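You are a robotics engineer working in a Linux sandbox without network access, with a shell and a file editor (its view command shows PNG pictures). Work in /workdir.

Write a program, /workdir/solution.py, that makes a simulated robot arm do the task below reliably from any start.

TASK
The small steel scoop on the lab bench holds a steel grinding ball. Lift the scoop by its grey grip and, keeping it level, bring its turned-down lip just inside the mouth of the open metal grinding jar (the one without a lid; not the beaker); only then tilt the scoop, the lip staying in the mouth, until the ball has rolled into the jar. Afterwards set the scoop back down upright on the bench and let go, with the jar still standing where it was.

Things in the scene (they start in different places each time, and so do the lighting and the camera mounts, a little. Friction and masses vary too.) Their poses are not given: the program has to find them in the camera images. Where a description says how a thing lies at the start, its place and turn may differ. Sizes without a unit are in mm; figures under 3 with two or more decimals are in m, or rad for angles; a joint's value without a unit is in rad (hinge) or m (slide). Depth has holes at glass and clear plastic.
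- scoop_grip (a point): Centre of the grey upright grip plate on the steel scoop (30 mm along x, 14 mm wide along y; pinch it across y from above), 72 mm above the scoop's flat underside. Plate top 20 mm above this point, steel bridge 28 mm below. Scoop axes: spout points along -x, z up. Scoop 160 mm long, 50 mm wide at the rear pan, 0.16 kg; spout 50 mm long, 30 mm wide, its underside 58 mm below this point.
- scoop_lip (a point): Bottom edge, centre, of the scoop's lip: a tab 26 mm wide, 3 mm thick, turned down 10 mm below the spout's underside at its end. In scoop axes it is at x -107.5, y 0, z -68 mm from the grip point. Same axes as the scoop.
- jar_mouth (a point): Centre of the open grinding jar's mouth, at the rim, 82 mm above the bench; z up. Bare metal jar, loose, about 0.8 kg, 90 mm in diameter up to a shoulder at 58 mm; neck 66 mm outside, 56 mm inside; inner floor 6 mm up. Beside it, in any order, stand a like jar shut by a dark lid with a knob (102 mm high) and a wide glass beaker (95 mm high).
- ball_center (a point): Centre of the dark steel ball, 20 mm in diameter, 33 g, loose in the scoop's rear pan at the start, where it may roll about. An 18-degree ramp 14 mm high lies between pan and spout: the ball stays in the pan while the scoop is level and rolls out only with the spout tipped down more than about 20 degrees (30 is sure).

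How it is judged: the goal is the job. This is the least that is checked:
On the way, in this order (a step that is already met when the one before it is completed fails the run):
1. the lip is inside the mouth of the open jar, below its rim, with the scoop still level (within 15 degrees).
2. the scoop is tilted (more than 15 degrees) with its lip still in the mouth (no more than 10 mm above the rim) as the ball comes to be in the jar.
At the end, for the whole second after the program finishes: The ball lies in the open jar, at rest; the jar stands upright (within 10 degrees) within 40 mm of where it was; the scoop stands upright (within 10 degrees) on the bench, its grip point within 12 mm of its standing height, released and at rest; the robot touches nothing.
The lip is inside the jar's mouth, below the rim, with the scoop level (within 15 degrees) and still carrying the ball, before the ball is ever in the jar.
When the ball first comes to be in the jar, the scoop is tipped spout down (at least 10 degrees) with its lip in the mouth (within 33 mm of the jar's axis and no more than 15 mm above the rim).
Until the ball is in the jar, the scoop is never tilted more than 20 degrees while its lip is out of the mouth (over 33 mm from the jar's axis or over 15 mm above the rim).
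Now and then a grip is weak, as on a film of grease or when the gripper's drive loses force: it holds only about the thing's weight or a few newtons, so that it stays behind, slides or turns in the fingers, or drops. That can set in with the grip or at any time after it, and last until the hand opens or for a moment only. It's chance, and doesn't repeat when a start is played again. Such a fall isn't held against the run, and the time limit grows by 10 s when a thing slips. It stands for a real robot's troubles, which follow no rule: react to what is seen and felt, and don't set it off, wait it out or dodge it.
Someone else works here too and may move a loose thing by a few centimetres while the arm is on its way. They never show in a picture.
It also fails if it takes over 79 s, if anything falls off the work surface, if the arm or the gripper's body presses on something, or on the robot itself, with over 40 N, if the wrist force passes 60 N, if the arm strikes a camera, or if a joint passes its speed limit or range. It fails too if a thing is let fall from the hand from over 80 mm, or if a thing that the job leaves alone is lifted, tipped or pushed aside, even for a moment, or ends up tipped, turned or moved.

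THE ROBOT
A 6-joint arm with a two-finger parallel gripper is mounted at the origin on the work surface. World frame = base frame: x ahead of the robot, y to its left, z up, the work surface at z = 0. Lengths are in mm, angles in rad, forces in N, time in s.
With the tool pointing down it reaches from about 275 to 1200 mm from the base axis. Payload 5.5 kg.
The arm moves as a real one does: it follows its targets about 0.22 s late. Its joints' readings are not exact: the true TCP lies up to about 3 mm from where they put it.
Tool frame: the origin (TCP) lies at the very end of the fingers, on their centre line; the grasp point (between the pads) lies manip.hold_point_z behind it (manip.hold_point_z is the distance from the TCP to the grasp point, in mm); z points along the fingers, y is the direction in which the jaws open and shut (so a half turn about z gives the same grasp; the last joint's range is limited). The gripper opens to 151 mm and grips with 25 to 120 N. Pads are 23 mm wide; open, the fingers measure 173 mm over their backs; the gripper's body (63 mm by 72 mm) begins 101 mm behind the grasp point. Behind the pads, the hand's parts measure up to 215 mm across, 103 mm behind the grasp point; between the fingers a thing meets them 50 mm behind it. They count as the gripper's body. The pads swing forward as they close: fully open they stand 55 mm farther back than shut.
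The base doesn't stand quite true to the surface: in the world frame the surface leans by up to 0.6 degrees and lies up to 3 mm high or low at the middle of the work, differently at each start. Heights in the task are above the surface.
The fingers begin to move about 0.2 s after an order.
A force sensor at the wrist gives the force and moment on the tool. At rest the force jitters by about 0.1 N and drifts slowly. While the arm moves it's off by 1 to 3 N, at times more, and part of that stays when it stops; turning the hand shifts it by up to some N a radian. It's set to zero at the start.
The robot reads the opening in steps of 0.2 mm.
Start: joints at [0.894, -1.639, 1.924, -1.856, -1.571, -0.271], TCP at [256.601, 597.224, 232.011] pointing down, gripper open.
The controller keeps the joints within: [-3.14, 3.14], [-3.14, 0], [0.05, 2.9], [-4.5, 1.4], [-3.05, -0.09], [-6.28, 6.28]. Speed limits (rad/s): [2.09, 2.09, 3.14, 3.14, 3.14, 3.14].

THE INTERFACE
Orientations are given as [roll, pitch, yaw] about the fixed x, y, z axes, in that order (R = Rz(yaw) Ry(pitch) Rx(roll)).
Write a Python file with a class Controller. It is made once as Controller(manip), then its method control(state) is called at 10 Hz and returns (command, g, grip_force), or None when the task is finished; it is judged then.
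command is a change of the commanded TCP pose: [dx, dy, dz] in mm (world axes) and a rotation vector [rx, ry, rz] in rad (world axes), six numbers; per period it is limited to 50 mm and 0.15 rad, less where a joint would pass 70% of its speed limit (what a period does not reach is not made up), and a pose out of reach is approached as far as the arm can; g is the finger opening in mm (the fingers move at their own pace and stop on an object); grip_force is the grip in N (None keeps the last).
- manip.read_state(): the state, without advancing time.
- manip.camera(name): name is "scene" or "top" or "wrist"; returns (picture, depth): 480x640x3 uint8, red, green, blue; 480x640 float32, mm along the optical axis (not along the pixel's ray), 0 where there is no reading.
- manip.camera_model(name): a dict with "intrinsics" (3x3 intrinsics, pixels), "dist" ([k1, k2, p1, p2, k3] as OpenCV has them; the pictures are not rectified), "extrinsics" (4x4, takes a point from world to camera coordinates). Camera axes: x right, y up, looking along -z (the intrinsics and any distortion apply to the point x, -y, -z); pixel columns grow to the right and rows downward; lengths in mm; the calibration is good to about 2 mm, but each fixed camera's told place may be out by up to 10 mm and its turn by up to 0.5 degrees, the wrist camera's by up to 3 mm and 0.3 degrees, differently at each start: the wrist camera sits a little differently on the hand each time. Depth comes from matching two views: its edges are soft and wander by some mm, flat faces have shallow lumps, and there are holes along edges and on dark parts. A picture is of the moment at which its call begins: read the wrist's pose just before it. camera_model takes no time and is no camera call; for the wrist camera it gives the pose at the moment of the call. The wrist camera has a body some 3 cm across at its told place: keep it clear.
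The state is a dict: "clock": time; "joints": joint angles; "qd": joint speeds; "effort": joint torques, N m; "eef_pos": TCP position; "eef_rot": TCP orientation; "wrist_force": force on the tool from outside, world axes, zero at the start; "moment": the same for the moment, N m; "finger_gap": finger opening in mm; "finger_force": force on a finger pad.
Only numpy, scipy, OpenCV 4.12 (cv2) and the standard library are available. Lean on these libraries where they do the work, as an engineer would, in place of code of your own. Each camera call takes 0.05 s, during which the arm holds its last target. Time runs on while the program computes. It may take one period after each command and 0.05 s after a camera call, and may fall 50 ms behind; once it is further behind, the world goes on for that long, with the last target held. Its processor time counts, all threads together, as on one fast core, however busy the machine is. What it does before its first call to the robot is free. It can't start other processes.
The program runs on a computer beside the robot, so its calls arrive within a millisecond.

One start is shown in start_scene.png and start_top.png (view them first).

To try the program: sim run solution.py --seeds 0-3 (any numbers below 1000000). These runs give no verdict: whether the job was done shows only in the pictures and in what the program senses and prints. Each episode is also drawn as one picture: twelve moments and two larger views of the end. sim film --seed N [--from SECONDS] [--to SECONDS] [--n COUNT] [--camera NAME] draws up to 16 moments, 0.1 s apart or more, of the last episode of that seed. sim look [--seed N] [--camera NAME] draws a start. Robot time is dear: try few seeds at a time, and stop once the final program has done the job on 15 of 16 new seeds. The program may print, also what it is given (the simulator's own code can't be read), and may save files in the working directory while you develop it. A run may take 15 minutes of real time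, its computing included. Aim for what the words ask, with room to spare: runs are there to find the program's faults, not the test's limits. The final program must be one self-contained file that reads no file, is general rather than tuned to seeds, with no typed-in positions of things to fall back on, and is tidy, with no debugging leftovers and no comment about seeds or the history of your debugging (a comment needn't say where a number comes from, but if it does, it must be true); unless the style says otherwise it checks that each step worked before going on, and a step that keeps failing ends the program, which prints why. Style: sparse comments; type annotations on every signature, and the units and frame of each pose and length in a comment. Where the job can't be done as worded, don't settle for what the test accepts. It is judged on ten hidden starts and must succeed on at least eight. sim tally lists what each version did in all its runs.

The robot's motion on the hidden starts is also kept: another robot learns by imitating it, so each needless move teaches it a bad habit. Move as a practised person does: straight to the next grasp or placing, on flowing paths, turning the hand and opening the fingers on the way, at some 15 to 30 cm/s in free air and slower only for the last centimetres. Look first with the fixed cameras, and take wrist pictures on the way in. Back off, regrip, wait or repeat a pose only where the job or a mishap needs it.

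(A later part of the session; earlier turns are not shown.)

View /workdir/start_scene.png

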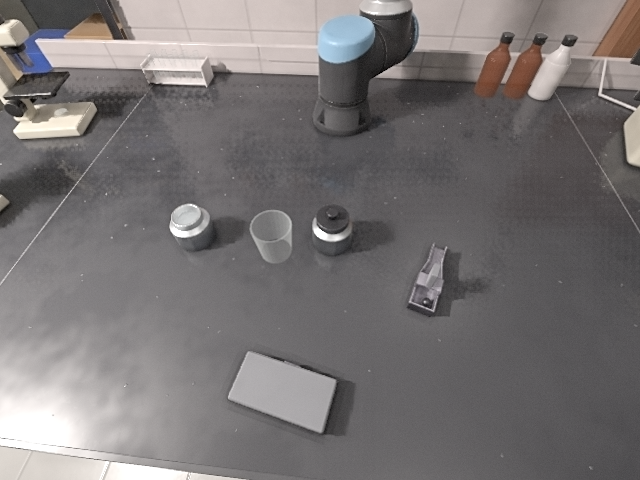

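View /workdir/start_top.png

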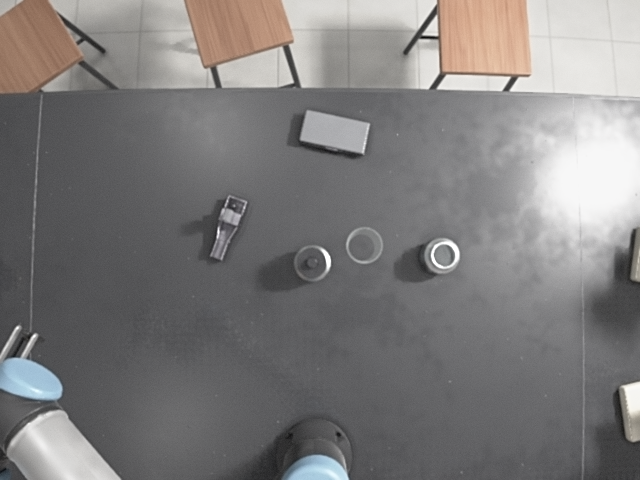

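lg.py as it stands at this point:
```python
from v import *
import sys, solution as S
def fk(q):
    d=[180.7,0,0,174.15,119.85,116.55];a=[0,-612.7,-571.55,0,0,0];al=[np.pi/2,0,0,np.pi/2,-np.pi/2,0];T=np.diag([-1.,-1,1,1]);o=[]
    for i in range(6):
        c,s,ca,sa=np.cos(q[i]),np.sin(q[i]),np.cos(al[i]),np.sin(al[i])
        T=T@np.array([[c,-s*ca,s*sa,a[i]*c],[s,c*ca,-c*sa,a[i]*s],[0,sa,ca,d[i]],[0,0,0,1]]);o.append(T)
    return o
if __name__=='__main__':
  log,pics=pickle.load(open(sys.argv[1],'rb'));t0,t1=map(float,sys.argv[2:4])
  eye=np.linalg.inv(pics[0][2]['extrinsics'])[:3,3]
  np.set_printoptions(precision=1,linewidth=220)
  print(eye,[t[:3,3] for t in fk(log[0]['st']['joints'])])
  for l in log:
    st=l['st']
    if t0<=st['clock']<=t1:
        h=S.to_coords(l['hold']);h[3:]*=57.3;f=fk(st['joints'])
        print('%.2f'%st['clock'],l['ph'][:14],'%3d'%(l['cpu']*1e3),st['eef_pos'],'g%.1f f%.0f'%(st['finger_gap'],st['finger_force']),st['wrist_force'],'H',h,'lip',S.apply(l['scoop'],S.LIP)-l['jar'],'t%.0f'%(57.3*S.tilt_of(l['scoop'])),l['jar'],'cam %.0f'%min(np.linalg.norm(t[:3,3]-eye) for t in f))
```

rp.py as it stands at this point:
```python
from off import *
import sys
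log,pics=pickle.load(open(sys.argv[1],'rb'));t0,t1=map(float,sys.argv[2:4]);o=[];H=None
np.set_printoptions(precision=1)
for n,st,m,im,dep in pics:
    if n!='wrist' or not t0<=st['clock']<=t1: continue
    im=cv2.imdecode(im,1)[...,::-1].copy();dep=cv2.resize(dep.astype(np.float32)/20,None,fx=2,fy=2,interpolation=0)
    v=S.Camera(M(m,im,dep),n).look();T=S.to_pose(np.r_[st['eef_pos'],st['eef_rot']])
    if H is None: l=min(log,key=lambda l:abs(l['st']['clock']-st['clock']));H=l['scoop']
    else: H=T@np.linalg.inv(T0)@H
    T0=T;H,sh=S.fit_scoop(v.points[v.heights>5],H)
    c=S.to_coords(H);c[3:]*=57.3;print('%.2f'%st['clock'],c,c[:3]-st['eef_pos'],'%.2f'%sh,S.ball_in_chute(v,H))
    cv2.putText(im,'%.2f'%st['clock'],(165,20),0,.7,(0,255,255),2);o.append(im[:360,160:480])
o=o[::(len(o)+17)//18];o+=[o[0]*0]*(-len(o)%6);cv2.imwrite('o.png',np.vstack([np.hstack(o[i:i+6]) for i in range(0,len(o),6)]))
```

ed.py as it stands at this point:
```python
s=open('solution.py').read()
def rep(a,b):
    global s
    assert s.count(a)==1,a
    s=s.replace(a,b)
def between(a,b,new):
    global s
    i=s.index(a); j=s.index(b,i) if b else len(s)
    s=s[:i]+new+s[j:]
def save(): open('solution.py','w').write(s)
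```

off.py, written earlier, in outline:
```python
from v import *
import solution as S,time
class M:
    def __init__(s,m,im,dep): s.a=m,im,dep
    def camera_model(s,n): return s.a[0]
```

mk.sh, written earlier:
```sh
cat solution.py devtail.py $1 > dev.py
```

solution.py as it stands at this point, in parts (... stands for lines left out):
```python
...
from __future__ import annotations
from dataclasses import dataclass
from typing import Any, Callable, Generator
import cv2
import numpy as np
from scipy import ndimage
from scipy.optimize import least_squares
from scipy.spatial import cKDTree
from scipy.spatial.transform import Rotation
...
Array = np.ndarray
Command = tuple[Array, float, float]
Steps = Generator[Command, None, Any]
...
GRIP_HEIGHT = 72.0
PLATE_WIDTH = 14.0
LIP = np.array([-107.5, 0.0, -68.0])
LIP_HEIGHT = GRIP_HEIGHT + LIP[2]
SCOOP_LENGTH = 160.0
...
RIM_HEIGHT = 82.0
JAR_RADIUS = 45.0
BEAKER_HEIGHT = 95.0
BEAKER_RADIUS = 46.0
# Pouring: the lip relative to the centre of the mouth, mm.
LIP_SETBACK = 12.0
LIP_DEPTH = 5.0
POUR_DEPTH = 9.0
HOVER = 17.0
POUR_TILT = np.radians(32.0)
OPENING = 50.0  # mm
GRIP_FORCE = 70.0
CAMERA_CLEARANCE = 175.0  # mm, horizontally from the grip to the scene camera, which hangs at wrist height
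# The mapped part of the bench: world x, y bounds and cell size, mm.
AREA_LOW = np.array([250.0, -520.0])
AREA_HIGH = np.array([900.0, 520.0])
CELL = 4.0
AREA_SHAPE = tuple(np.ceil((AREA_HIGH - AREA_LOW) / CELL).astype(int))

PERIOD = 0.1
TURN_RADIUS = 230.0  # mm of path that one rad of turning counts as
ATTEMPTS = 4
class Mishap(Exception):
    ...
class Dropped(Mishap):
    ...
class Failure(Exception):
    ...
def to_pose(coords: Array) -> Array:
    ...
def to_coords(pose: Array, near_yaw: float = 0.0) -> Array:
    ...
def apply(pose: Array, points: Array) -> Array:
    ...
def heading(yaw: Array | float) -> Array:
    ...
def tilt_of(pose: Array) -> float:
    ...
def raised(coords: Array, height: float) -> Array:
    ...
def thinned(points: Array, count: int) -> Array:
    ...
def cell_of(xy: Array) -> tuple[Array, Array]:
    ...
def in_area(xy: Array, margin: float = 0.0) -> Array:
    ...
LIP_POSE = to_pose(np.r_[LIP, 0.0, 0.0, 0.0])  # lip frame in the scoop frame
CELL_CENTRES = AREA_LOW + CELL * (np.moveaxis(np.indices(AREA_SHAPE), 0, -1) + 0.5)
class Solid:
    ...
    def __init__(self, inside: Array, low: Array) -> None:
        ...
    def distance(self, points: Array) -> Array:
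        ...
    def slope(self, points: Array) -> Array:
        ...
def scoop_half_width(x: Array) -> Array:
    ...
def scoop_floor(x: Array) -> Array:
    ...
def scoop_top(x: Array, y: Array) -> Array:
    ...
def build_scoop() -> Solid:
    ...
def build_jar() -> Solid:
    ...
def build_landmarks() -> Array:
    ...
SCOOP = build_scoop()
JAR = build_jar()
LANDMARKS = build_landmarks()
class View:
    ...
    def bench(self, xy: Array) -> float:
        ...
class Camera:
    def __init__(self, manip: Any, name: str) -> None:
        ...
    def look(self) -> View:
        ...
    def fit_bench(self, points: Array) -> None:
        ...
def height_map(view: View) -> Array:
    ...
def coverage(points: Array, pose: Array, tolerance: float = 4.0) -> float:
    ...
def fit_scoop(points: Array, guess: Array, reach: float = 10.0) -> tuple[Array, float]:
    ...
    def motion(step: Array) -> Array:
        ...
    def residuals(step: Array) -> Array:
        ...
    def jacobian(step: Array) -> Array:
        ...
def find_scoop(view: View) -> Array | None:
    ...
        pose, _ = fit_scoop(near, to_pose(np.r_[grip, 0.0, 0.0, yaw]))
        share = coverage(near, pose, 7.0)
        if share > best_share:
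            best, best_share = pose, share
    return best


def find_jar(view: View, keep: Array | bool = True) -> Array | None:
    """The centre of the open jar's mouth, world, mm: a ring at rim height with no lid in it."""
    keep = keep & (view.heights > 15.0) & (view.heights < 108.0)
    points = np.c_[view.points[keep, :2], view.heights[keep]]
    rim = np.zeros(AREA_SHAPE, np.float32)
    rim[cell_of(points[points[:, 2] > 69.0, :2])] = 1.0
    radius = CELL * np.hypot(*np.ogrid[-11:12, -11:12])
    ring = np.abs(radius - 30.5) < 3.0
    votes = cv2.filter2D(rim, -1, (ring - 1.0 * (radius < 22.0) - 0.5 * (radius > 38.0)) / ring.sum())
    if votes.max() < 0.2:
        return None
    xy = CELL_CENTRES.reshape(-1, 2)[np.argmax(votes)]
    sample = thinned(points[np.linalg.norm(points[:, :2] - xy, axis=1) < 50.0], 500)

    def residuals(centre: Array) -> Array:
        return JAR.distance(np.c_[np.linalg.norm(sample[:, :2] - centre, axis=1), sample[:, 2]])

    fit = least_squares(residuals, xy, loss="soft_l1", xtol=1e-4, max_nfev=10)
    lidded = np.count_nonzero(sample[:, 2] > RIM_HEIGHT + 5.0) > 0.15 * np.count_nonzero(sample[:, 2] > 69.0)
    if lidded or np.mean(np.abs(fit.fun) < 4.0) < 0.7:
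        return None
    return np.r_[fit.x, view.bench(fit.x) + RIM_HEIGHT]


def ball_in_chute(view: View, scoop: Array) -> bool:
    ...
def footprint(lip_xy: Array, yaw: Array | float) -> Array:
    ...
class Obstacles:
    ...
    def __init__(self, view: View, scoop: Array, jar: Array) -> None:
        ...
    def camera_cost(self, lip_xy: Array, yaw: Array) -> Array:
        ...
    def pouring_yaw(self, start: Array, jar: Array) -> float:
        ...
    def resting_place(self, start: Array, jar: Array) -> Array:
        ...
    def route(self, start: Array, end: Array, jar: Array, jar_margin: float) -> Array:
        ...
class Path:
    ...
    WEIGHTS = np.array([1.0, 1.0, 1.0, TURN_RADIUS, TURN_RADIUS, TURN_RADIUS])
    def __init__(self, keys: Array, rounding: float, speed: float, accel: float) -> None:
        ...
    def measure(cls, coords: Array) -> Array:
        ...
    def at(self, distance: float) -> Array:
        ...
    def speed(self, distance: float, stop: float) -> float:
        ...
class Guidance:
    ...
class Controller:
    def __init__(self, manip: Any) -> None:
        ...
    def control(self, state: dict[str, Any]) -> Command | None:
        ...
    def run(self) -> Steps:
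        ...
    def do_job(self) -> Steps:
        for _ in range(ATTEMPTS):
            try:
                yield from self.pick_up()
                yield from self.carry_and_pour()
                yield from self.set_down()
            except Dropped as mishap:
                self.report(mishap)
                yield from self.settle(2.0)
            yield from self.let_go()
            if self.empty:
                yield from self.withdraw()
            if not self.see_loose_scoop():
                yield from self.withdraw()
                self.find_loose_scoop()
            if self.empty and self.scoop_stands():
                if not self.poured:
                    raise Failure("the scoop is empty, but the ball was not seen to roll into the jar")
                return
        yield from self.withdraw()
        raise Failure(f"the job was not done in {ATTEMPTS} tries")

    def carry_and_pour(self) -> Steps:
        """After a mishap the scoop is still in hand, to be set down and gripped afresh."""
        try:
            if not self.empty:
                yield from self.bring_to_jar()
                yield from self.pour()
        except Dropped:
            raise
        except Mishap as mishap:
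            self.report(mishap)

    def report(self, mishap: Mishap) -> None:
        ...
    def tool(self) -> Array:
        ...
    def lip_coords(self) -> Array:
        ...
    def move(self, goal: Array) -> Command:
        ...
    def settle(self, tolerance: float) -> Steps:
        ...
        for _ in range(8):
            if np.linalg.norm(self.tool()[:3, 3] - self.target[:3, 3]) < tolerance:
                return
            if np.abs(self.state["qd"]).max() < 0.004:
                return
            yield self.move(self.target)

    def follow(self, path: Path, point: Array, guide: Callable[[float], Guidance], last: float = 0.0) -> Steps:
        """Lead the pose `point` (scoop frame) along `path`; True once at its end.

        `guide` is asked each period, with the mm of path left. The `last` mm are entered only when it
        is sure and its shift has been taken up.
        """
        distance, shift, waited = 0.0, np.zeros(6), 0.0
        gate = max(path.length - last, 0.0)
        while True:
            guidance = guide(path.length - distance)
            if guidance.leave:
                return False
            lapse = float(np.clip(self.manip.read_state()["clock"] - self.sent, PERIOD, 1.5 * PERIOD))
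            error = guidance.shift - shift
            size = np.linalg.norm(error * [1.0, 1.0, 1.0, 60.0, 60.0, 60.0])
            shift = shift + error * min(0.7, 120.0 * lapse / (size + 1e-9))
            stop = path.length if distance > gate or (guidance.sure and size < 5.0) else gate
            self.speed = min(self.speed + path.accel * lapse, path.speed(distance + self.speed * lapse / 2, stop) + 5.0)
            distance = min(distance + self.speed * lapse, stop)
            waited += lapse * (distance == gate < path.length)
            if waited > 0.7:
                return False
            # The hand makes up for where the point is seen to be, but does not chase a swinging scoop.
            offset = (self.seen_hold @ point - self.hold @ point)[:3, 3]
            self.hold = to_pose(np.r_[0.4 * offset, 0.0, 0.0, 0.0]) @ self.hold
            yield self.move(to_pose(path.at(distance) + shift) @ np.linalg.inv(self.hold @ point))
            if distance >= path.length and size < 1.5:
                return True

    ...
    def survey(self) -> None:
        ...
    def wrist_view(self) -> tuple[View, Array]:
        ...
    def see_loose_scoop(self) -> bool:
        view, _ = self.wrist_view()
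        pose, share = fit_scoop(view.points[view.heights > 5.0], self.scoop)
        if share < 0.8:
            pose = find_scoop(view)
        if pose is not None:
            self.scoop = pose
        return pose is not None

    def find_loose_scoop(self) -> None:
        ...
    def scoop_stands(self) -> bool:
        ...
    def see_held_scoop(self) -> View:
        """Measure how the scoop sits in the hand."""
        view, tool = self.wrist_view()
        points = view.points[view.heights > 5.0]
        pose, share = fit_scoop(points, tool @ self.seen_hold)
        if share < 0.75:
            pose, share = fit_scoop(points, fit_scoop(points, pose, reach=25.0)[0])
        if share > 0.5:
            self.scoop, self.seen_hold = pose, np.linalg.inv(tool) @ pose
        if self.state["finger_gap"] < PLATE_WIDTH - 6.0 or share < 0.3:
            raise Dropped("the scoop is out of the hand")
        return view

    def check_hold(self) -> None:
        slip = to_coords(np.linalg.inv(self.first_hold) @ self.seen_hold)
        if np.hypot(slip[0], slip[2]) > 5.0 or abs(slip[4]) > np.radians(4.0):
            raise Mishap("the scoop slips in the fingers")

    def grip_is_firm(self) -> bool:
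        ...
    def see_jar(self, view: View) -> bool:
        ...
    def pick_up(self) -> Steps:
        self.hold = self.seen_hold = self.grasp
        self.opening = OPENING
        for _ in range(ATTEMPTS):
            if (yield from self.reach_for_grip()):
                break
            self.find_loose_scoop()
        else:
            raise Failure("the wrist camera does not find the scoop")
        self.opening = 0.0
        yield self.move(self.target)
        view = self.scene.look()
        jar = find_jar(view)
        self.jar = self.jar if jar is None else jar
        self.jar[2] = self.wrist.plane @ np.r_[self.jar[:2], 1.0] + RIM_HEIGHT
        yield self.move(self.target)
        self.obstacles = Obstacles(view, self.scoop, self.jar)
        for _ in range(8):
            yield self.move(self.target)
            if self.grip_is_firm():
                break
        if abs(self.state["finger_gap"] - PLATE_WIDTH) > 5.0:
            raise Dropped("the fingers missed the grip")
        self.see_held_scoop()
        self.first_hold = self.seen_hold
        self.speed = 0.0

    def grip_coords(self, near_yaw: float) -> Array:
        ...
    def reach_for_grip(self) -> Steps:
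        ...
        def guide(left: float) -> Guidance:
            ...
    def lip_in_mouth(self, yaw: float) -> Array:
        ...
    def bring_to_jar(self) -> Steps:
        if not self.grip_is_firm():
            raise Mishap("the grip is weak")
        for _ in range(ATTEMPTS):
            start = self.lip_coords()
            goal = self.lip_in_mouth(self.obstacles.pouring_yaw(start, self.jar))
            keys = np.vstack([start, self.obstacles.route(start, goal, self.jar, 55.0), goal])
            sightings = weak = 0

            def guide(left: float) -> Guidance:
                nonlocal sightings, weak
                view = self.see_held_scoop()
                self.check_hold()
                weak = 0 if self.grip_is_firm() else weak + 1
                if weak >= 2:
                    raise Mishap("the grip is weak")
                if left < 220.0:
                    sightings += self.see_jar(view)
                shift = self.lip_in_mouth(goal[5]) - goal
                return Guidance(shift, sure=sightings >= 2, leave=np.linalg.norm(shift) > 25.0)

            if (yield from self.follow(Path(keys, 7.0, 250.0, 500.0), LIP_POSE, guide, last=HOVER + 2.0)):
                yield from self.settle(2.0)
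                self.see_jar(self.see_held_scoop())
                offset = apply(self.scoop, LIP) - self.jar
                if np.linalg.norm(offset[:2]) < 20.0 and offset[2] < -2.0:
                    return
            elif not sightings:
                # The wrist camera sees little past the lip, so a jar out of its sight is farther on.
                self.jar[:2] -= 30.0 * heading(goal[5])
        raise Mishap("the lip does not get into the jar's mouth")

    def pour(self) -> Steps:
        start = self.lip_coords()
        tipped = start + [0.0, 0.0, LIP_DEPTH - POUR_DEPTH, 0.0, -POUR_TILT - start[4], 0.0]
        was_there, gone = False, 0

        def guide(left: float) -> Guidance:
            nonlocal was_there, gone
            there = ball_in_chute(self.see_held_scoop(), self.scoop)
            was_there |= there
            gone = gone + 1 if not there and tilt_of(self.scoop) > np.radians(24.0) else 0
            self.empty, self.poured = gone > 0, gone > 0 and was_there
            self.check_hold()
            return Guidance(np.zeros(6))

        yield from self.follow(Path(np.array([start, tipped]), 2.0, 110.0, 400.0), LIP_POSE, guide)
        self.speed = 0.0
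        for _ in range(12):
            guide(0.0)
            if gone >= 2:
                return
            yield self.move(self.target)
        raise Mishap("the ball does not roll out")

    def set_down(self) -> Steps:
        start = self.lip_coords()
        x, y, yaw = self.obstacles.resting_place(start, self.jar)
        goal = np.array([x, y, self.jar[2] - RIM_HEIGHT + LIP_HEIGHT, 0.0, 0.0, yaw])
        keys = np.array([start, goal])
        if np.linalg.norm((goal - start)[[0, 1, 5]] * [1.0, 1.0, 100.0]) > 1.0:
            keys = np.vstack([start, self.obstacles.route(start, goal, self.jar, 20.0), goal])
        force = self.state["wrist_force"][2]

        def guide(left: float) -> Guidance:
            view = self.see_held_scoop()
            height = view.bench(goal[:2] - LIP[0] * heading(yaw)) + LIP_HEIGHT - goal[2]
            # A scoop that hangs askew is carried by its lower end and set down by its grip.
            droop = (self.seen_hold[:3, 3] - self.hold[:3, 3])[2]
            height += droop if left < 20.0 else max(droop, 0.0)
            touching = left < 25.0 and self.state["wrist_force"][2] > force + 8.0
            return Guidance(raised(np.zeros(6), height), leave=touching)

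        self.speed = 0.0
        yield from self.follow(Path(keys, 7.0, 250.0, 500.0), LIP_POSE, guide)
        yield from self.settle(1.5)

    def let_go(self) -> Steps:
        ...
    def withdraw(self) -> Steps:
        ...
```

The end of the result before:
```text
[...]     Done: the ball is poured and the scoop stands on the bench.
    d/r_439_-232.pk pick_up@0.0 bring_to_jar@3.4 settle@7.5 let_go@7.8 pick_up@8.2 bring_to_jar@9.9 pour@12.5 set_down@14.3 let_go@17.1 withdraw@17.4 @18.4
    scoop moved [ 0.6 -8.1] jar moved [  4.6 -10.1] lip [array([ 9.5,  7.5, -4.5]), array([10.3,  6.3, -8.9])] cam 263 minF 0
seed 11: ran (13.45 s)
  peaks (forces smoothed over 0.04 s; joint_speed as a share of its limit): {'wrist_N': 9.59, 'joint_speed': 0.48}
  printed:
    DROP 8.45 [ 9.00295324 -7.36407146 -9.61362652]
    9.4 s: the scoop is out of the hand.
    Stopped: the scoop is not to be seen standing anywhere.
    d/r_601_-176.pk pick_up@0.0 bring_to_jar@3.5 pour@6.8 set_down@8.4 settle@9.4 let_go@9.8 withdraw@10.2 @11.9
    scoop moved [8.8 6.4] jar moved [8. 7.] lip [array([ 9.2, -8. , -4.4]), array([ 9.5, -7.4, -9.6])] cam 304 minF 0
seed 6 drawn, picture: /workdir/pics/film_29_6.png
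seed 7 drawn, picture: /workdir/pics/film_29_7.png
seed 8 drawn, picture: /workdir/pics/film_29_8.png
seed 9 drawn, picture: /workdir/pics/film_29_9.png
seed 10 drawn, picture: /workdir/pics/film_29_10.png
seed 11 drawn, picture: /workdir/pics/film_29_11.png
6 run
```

```bash
cd /workdir; python3 -c "
import cv2,numpy as np
a=[cv2.imread(f'pics/film_29_{i}.png') for i in (6,7,8,11)]
a=[np.hstack([x[675:],cv2.resize(x[450:675,900:],None,fx=2,fy=2)]) for x in a]
cv2.imwrite('o2.png',np.vstack(a))"; python3 lg.py d/r_538_-250.pk 4.5 9 | cut -c1-190;  python3 rp.py d/r_527_-308.pk 5.8 7.6
```

View /workdir/o2.png

View /workdir/o.png

```text
[932.5  47.5 616.8] [array([  0. ,   0. , 180.7]), array([-26. , -32.4, 792. ]), array([317.4, 395.1, 631. ]), array([181.7, 504.2, 631. ]), array([256.7, 597.6, 631. ]), array([256.7, 597.6
4.60 bring_to_jar/f  37 [642.4 173.1  91.6] g11.5 f70 [-0.5  1.1 -2.8] H [ 0.8 -0.6 -0.4  0.4  0.7 -0.5] lip [  0.1 396.  -40.8] t1 [ 538.6 -251.1   83.4] cam 340
4.75 bring_to_jar/f  36 [666.4 148.7 103.6] g11.5 f70 [-0.5  0.6 -2.1] H [ 0.8 -0.9 -0.4  0.7  0.6 -0.6] lip [ 24.3 371.1 -28.9] t1 [ 538.6 -251.1   83.4] cam 307
4.90 bring_to_jar/f  56 [689.3 121.1 110.8] g11.5 f70 [ 0.1  1.9 -1.5] H [ 0.9 -0.6 -0.4  0.5  0.7 -0.3] lip [ 47.5 342.5 -21.7] t1 [ 538.6 -251.1   83.4] cam 276
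5.05 bring_to_jar/f  46 [709.3  90.  113.4] g11.5 f70 [ 0.1  0.8 -2.8] H [ 0.8 -0.9 -0.4  0.5  0.7 -0.6] lip [ 67.5 311.  -19.1] t1 [ 538.6 -251.1   83.4] cam 250
5.20 bring_to_jar/f  34 [724.  56. 114.] g11.5 f70 [ 0.   1.2 -1.8] H [ 0.7 -0.6 -0.4  0.3  0.7 -0.5] lip [ 82.4 276.  -18.4] t1 [ 538.6 -251.1   83.4] cam 233
5.35 bring_to_jar/f  71 [731.8  19.5 114. ] g11.5 f70 [ 0.9  1.6 -2.8] H [ 0.9 -1.4 -0.3  0.7  0.5 -0.8] lip [ 90.7 239.1 -18.6] t1 [ 538.6 -251.1   83.4] cam 227
5.50 set_down/follo 143 [732.1 -17.6 114. ] g10.6 f75 [-1.2  1.3 -2.9] H [ 1.  -0.5 -6.7  0.3 -0.5 -0.2] lip [ 91.1 188.8 -25.9] t1 [ 538.6 -251.1   83.4] cam 234
5.70 set_down/follo  36 [725.  -58.5 119. ] g10.6 f75 [-0.  -2.5 -2.5] H [ 1.  -0.4 -6.6 -0.  -0.5 -0.3] lip [ 85.8 159.4 -21.8] t0 [ 538.6 -251.1   83.4] cam 253
5.85 set_down/follo  38 [717.1 -70.8 121.6] g15.2 f0 [ 0.9  0.8 -0.4] H [ 1.2 -0.3 -7.6 -0.2 -0.4 -0.3] lip [ 78.1 146.8 -20. ] t0 [ 538.6 -251.1   83.4] cam 264
6.00 settle 110 [702.2 -78.5 121.3] g15.6 f0 [0.2 0.1 0.6] H [ 1.2 -0.3 -7.6 -0.2 -0.4 -0.3] lip [ 78.1 146.8 -20. ] t0 [ 538.6 -251.1   83.4] cam 279
6.15 settle   1 [687.2 -84.  116.8] g15.6 f0 [-1.1 -0.2 -0.7] H [ 1.2 -0.3 -7.6 -0.2 -0.4 -0.3] lip [ 78.1 146.8 -20. ] t0 [ 538.6 -251.1   83.4] cam 296
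6.25 settle   1 [681.9 -85.7 114.8] g15.6 f0 [-0.8  0.2 -0.5] H [ 1.2 -0.3 -7.6 -0.2 -0.4 -0.3] lip [ 78.1 146.8 -20. ] t0 [ 538.6 -251.1   83.4] cam 302
6.35 settle   1 [679.4 -86.6 113.8] g1.3 f0 [-0.8  0.1 -0.3] H [ 1.2 -0.3 -7.6 -0.2 -0.4 -0.3] lip [ 78.1 146.8 -20. ] t0 [ 538.6 -251.1   83.4] cam 304
6.45 let_go   1 [678.4 -86.9 113.4] g0.0 f0 [-0.5  0.2 -0.2] H [ 1.2 -0.3 -7.6 -0.2 -0.4 -0.3] lip [ 78.1 146.8 -20. ] t0 [ 538.6 -251.1   83.4] cam 306
6.55 let_go   1 [677.9 -87.1 113.2] g-0.0 f0 [-0.3  0.4 -0. ] H [ 1.2 -0.3 -7.6 -0.2 -0.4 -0.3] lip [ 78.1 146.8 -20. ] t0 [ 538.6 -251.1   83.4] cam 306
6.65 let_go   1 [677.7 -87.1 113.1] g0.0 f0 [-0.4  0.4 -0.1] H [ 1.2 -0.3 -7.6 -0.2 -0.4 -0.3] lip [ 78.1 146.8 -20. ] t0 [ 538.6 -251.1   83.4] cam 306
6.75 let_go   1 [677.7 -87.2 113.1] g14.4 f0 [-0.3  0.3 -0.2] H [ 1.2 -0.3 -7.6 -0.2 -0.4 -0.3] lip [ 78.1 146.8 -20. ] t0 [ 538.6 -251.1   83.4] cam 306
6.85 pick_up/reach_ 107 [677.6 -87.2 113.1] g30.3 f0 [-0.3  0.2 -0.1] H [0. 0. 0. 0. 0. 0.] lip [ 74.  121.  -79.1] t1 [ 538.6 -251.1   83.4] cam 306
7.05 pick_up/reach_  39 [678.1 -87.1 113. ] g49.9 f0 [-1.4  0.5 -0. ] H [0. 0. 0. 0. 0. 0.] lip [ 74.4 121.2 -79.1] t1 [ 538.6 -251.1   83.4] cam 306
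7.20 pick_up/reach_  55 [686.2 -87.9 111.5] g49.9 f0 [-1.1 -0.   0.4] H [0. 0. 0. 0. 0. 0.] lip [ 74.5 121.4 -79.2] t1 [ 538.6 -251.1   83.4] cam 300
7.35 pick_up/reach_   2 [701.  -89.  103.2] g49.9 f0 [ 0.2 -0.1  1.3] H [0. 0. 0. 0. 0. 0.] lip [ 74.5 121.4 -79.2] t1 [ 538.6 -251.1   83.4] cam 292
7.45 pick_up/reach_   3 [707.8 -89.4  92.1] g49.9 f0 [0.1 0.  0.7] H [0. 0. 0. 0. 0. 0.] lip [ 74.5 121.4 -79.2] t1 [ 538.6 -251.1   83.4] cam 292
7.55 pick_up/reach_   2 [711.  -89.4  79.9] g49.9 f0 [-0.5  0.3 -0.7] H [0. 0. 0. 0. 0. 0.] lip [ 74.5 121.4 -79.2] t1 [ 538.6 -251.1   83.4] cam 294
7.65 pick_up/reach_   2 [712.4 -89.4  70.2] g49.9 f0 [-0.5  0.  -0.4] H [0. 0. 0. 0. 0. 0.] lip [ 74.5 121.4 -79.2] t1 [ 538.6 -251.1   83.4] cam 298
7.75 pick_up/reach_   2 [713.1 -89.4  63.2] g49.9 f0 [-0.6  0.4 -0.4] H [0. 0. 0. 0. 0. 0.] lip [ 74.5 121.4 -79.2] t1 [ 538.6 -251.1   83.4] cam 301
7.85 pick_up   1 [713.3 -89.4  58.2] g49.9 f0 [-0.1  0.4 -1. ] H [0. 0. 0. 0. 0. 0.] lip [ 74.5 121.4 -79.2] t1 [ 538.6 -251.1   83.4] cam 303
7.95 pick_up  40 [713.4 -89.4  55.3] g49.9 f0 [-0.3  0.3 -0.4] H [0. 0. 0. 0. 0. 0.] lip [ 74.5 121.4 -79.2] t1 [ 538.6 -251.1   83.4] cam 305
8.10 pick_up  11 [713.6 -89.4  53.6] g43.6 f0 [-0.5 -0.  -0.3] H [0. 0. 0. 0. 0. 0.] lip [ 74.5 121.4 -79.2] t1 [ 538.6 -251.1   83.4] cam 306
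8.20 pick_up   1 [713.6 -89.4  53.2] g27.6 f0 [-0.5  0.1 -0.3] H [0. 0. 0. 0. 0. 0.] lip [ 74.5 121.4 -79.2] t1 [ 538.6 -251.1   83.4] cam 306
8.30 pick_up   1 [713.7 -89.4  53.1] g12.5 f45 [-6.2  1.  12.6] H [0. 0. 0. 0. 0. 0.] lip [ 74.5 121.4 -79.2] t1 [ 538.6 -251.1   83.4] cam 306
8.40 bring_to_jar/f 137 [714.1 -89.6  53.5] g11.5 f71 [-1.   0.2  6. ] H [-0.5  0.1 -0.8  0.5  0.9  0.3] lip [ 74.4 120.8 -79.1] t1 [ 538.6 -251.1   83.4] cam 306
8.60 bring_to_jar/f  64 [713.9 -89.5  53.7] g11.5 f70 [-0.3  0.2 -2.6] H [-0.5 -0.3 -0.8  0.   0.8 -0.2] lip [ 74.3 121.  -79.1] t1 [ 538.6 -251.1   83.4] cam 306
8.75 bring_to_jar/f  44 [713.6 -89.2  59.3] g11.5 f70 [-0.8  0.2 -3.8] H [-0.3 -0.7 -0.5  0.4  0.6 -0.3] lip [ 74.2 121.8 -73.5] t1 [ 538.6 -251.1   83.4] cam 303
8.90 bring_to_jar/f  40 [714.1 -89.1  75.3] g11.5 f70 [ 0.7  0.7 -4.3] H [-0.2 -0.8 -0.5  0.5  0.5 -0.4] lip [ 74.8 122.1 -57.6] t1 [ 538.6 -251.1   83.4] cam 294
5.80 [761.9 -60.3 136.3   0.1   0.1  16. ] [ 0.5 -0.5 17.8] 0.97 False
5.95 [752.  -93.  139.1  -0.    0.1  16.9] [ 0.5 -0.4 17.8] 0.97 False
6.10 [ 737.7 -124.2  147.8    0.     0.    17.9] [ 0.3 -0.4 17.9] 0.97 False
6.25 [ 720.3 -155.8  153.4    0.3    0.2   19. ] [ 0.6 -0.9 15.5] 0.94 False
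6.40 [ 700.1 -186.3  166.9    0.1   11.6   23.3] [-0.2 -1.5 21.1] 0.03 False
7.25 [ 669.8 -239.3  173.8   -1.2    9.7   23.6] [ 4.5 -8.4 20. ] 0.06 False
7.30 [ 673.4 -246.3  175.1  -10.5    7.1   26.9] [  8.1 -15.3  21.2] 0.06 False
7.45 [ 675.1 -249.9  175.7   -8.2    7.6   28. ] [  9.4 -19.   22.1] 0.06 False
7.60 [ 680.7 -249.5  173.5   -5.1    7.6   30.2] [  8.7 -19.3  26.1] 0.06 False
```

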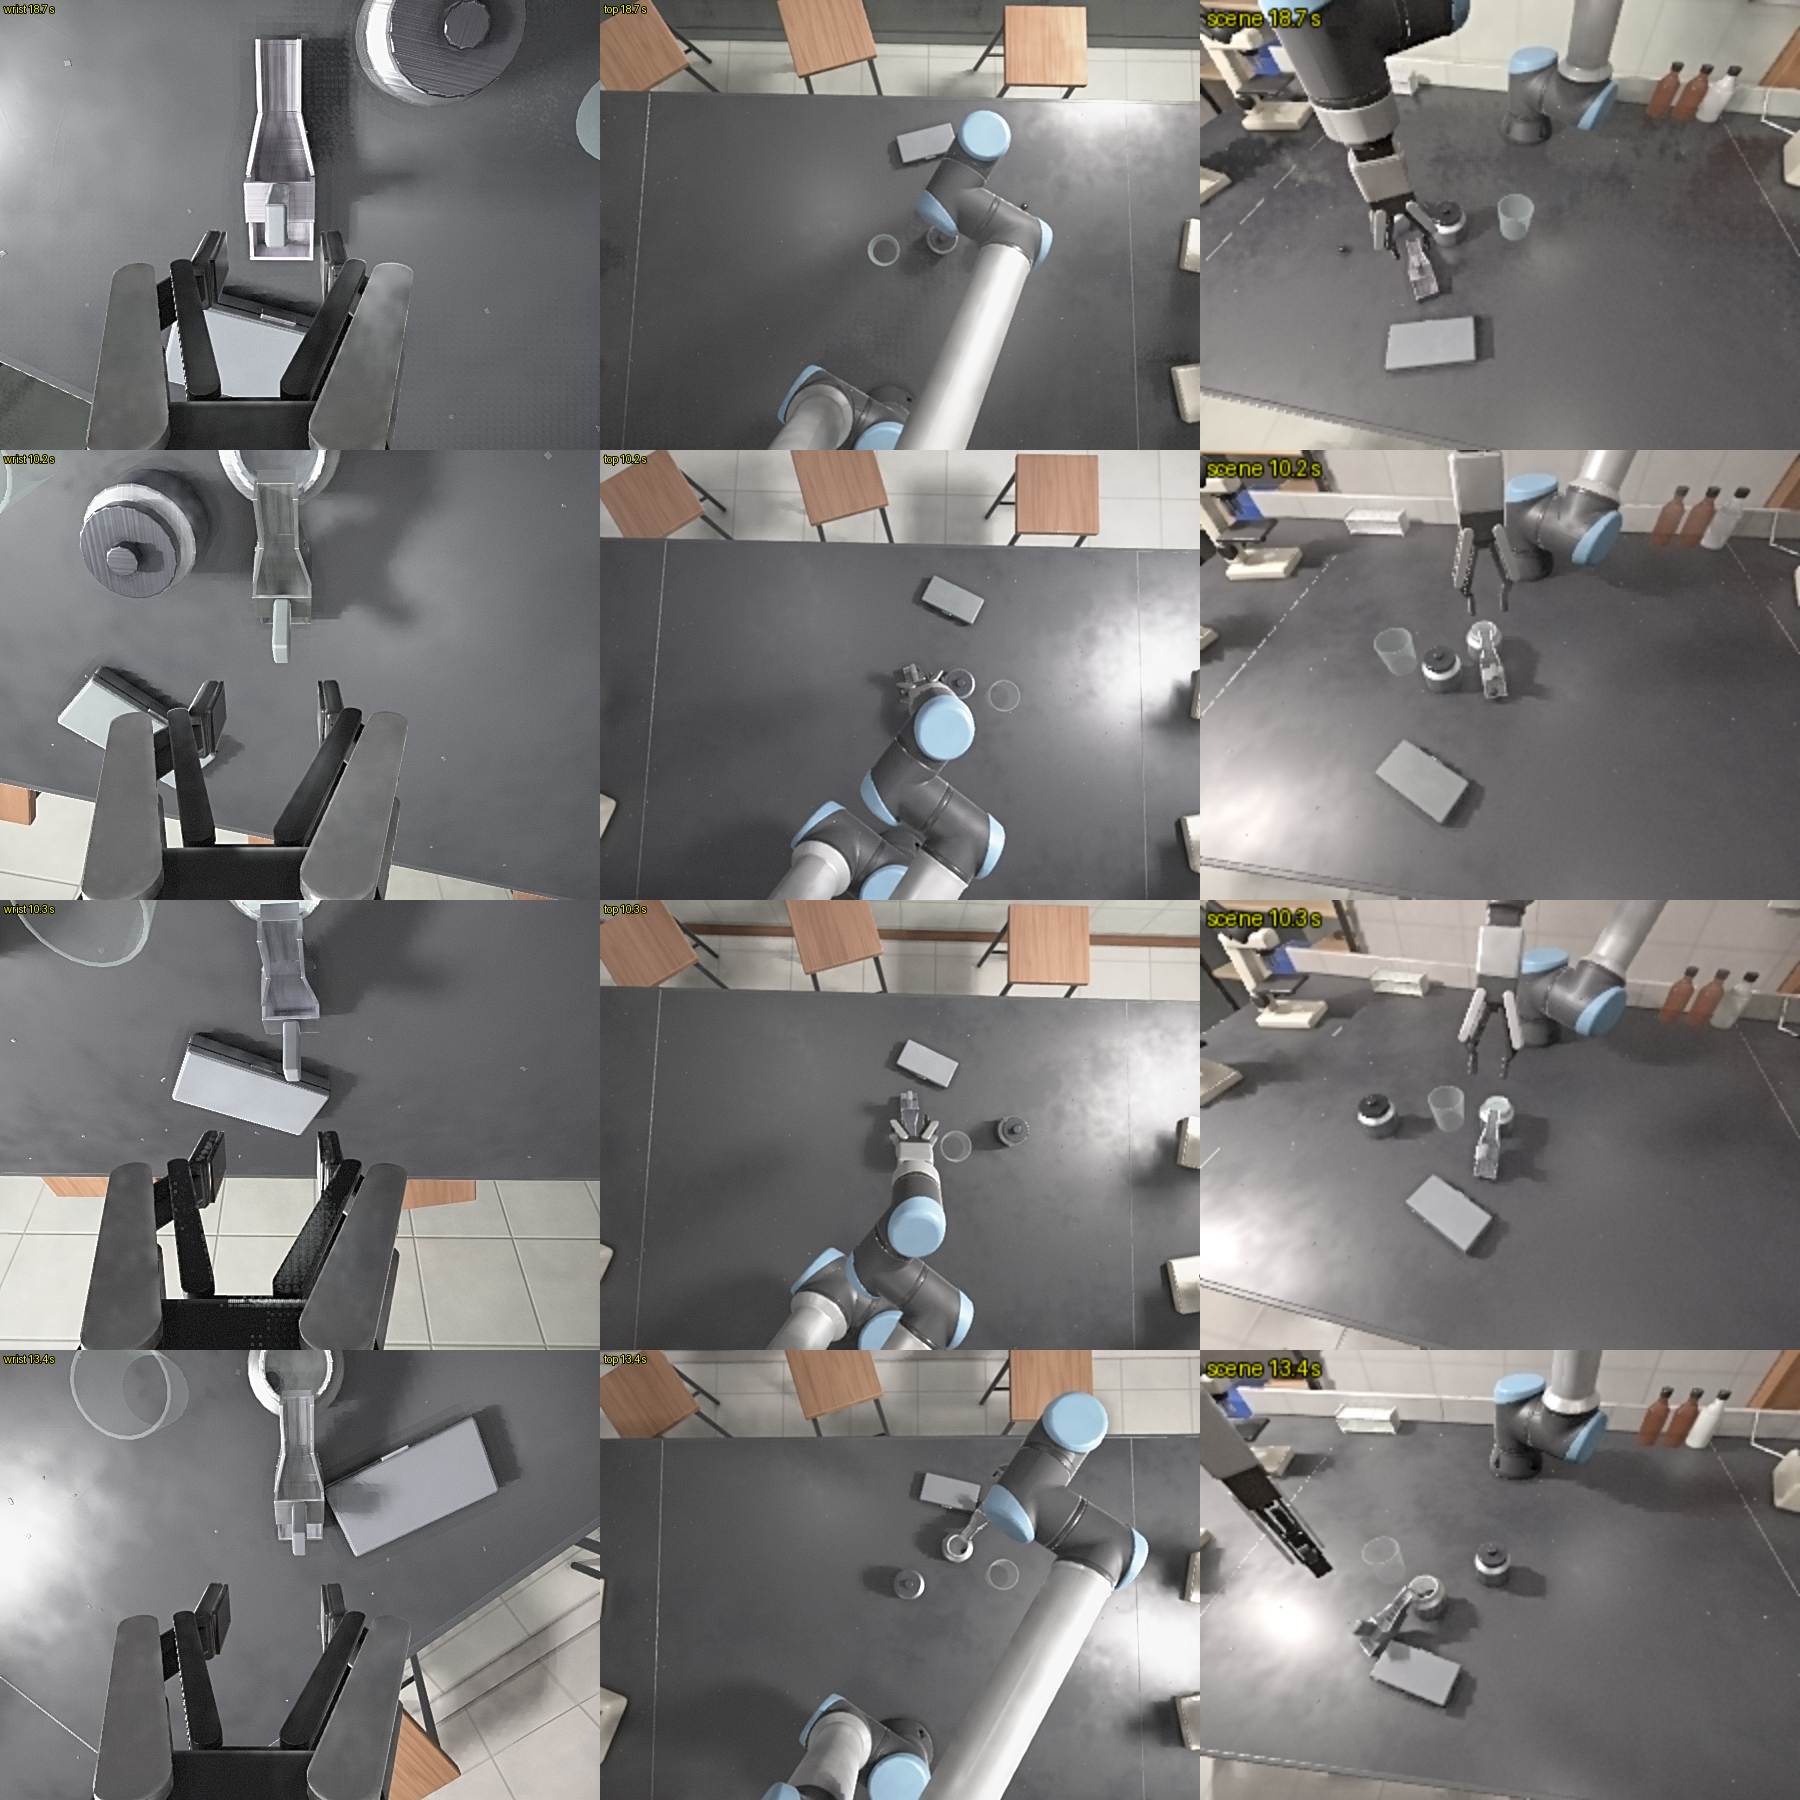

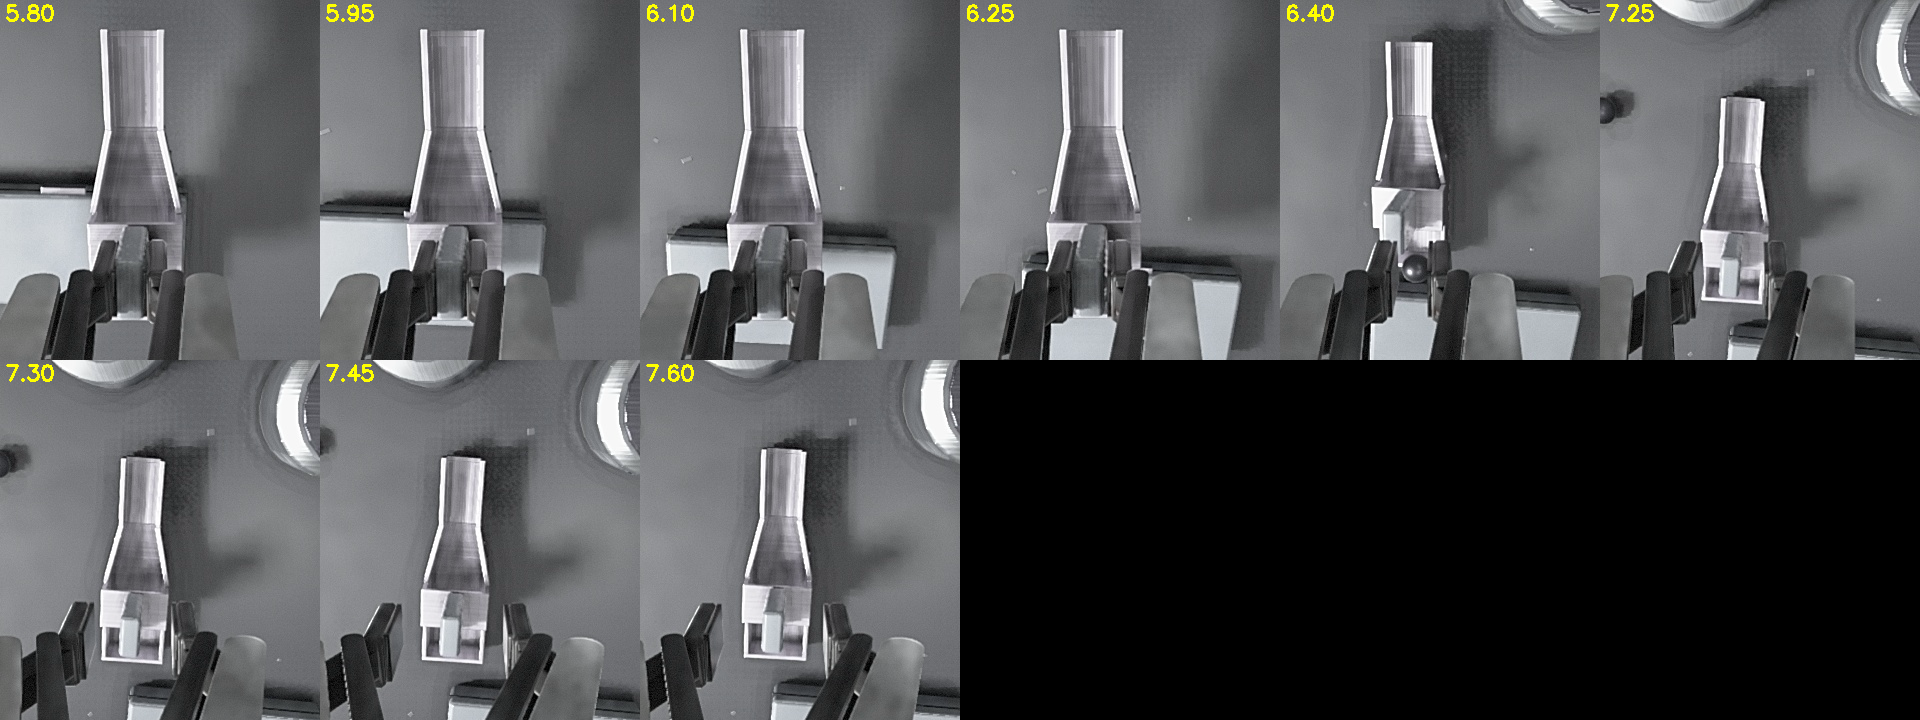

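```bash
cd /workdir; python3 - <<'E'
from ed import *
rep('''def find_jar(view''','''def find_leaning_scoop(view: View, jar: Array, yaw: float) -> Array | None:
    """The pose of a scoop that has fallen with its spout on the rim `jar` and its pan on the bench."""
    lip = np.r_[jar[:2] + 18.0 * heading(yaw), jar[2], 0.0, np.radians(29.0), yaw]
    pose, share = to_pose(lip) @ np.linalg.inv(LIP_POSE), 0.0
    for reach in (20.0, 12.0, 6.0):
        pose, share = fit_scoop(view.points[view.heights > 5.0], pose, reach)
    return pose if share > 0.7 else None


def find_jar(view''')
rep('''        if share < 0.8:
            pose = find_scoop(view)
''','''        if share < 0.75:
            pose = find_scoop(view)
        if pose is None and np.linalg.norm(apply(self.scoop, LIP) - self.jar) < 60.0:
            pose = find_leaning_scoop(view, self.jar, to_coords(self.scoop)[5])
''')
rep("        self.jar = self.jar if jar is None else jar\n","        if jar is not None and np.linalg.norm((jar - self.jar)[:2]) > 15.0:\n            self.jar = jar\n")
rep("> 5.0 or abs(slip[4]) > np.radians(4.0)","> 11.0 or abs(slip[4]) > np.radians(5.0)")
between("            # The hand makes up","            yield self.move(to_pose(path","            self.adjust_hold(point, 0.4, SWING)\n")
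rep('''    def follow(self''','''    def adjust_hold(self, point: Array, gain: float, slack: float) -> None:
        """Make up for where `point` (scoop frame) is seen in the hand, and for a pitch beyond `slack`."""
        change = to_coords(np.linalg.inv(self.hold @ point) @ self.seen_hold @ point)
        pitch = change[4] - np.clip(change[4], -slack, slack)
        self.hold = self.hold @ point @ to_pose(gain * np.r_[change[:3], 0.0, pitch, 0.0]) @ np.linalg.inv(point)

    def follow(self''')
rep("GRIP_FORCE = 70.0\n","GRIP_FORCE = 70.0\nSWING = np.radians(11.0)  # a loosely held scoop hangs within this of level, however the hand turns\n")
rep('''    def set_down(self) -> Steps:
''','''    def set_down(self) -> Steps:
        self.adjust_hold(LIP_POSE, 1.0, np.radians(1.0))
''')
rep('''            start = self.lip_coords()
            goal = self.lip_in''','''            self.adjust_hold(LIP_POSE, 1.0, np.radians(1.0))
            start = self.lip_coords()
            goal = self.lip_in''')
rep('''        start = self.lip_coords()
        tipped''','''        self.adjust_hold(LIP_POSE, 1.0, np.radians(1.0))
        start = self.lip_coords()
        tipped''')
rep('''                self.report(mishap)
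                yield from self.settle(2.0)
''','''                self.report(mishap)
                self.opening = OPENING
                yield from self.settle(2.0)
''')
save()
E
cat > t.py <<'E'
from off import *
for f in ('410_-78','473_-49','601_-176'):
  log,pics=pickle.load(open(f'd/r_{f}.pk','rb'));l=log[-1]
  for n,st,m,im,dep in [p for p in pics if p[0]=='wrist'][-3:]:
    dep=cv2.resize(dep.astype(np.float32)/20,None,fx=2,fy=2,interpolation=0)
    v=S.Camera(M(m,None,dep),n).look();p=S.find_leaning_scoop(v,l['jar'],S.to_coords(l['scoop'])[5])
    print(f,st['clock'],None if p is None else (S.apply(p,S.LIP)-l['jar'],S.to_coords(p)[3:]*57.3,S.coverage(v.points,p)))
E
python3 t.py; sh mk.sh drop.py; sim run dev.py --seeds 7,8,11 | cut -c1-250
```

```text
410_-78 7.1 (array([12.525,  3.595, -1.772]), array([ 1.04 , 27.824, 19.157]), 0.9722222222222222)
410_-78 7.85 (array([12.233,  3.482, -1.604]), array([ 1.591, 27.826, 18.904]), 0.9722222222222222)
410_-78 8.7 (array([12.47 ,  3.841, -1.404]), array([ 2.627, 27.746, 19.778]), 0.9444444444444444)
473_-49 7.25 (array([-2.019,  5.33 ,  8.625]), array([ 0.727, 30.931, -2.63 ]), 0.9166666666666666)
473_-49 7.9 (array([20.038,  0.07 , -5.219]), array([ 0.265, 27.096,  3.255]), 0.8888888888888888)
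473_-49 8.75 (array([19.882,  1.457, -4.761]), array([ 1.892, 27.196,  3.31 ]), 0.9444444444444444)
601_-176 9.4 (array([ 16.226, -13.015,  -5.728]), array([  3.361,  26.37 , -37.055]), 0.8333333333333334)
601_-176 11.05 (array([ 16.174, -13.245,  -5.748]), array([  3.079,  26.539, -36.666]), 0.9444444444444444)
601_-176 11.9 (array([ 16.753, -12.432,  -5.875]), array([  2.409,  26.29 , -37.578]), 0.9166666666666666)
seed 7: ran (18.95 s, 0.05 s of it while the program computed)
  peaks (forces smoothed over 0.04 s; joint_speed as a share of its limit): {'wrist_N': 9.21, 'joint_speed': 0.51}
  printed:
    DROP 6.6 [11.48311025  3.78561407 -4.16080448]
    7.5 s: the scoop is out of the hand.
    Done: the ball is poured and the scoop stands on the bench.
    d/r_410_-78.pk pick_up@0.0 bring_to_jar@3.5 pour@6.6 settle@7.5 let_go@7.9 pick_up@8.0 bring_to_jar@10.2 pour@11.8 set_down@13.4 let_go@16.1 withdraw@16.6 @17.4
    scoop moved [ 6.6 -7.8] jar moved [ 9.6 -4.1] lip [array([11.5,  3.8, -3.6]), array([ 9.3,  4.3, -9. ])] cam 227 minF 0
seed 8: ran (19.0 s)
  peaks (forces smoothed over 0.04 s; joint_speed as a share of its limit): {'wrist_N': 10.88, 'joint_speed': 0.56}
  printed:
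    DROP 7.2 [11.50361259  0.86166515 -6.6586618 ]
    7.7 s: the scoop is out of the hand.
    Stopped: the scoop is empty, but the ball was not seen to roll into the jar.
    d/r_473_-49.pk pick_up@0.0 bring_to_jar@3.5 pour@6.4 settle@7.7 let_go@7.9 pick_up@8.0 bring_to_jar@10.3 pour@12.0 set_down@13.7 let_go@16.2 withdraw@16.6 @17.6
    scoop moved [-5.5  0.5] jar moved [-4.1  5.2] lip [array([12. ,  0.5, -3.8]), array([10.3,  0. , -9.2])] cam 231 minF 0
seed 11: ran (18.7 s)
  peaks (forces smoothed over 0.04 s; joint_speed as a share of its limit): {'wrist_N': 9.59, 'joint_speed': 0.48}
  printed:
    DROP 8.45 [ 8.69806088 -6.79202224 -9.40092196]
    9.4 s: the scoop is out of the hand.
    Done: the ball is poured and the scoop stands on the bench.
    d/r_601_-176.pk pick_up@0.0 bring_to_jar@3.5 pour@6.8 set_down@8.4 settle@9.4 let_go@9.8 withdraw@9.8 pick_up@10.8 set_down@12.8 let_go@15.9 withdraw@16.4 @17.2
    scoop moved [8.8 6.4] jar moved [8.1 6.8] lip [array([ 9. , -7.7, -3.6]), array([ 8.9, -7. , -8.7])] cam 303 minF 0
seed 7 drawn, picture: /workdir/pics/film_32_7.png
seed 8 drawn, picture: /workdir/pics/film_32_8.png
seed 11 drawn, picture: /workdir/pics/film_32_11.png
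3 run
```

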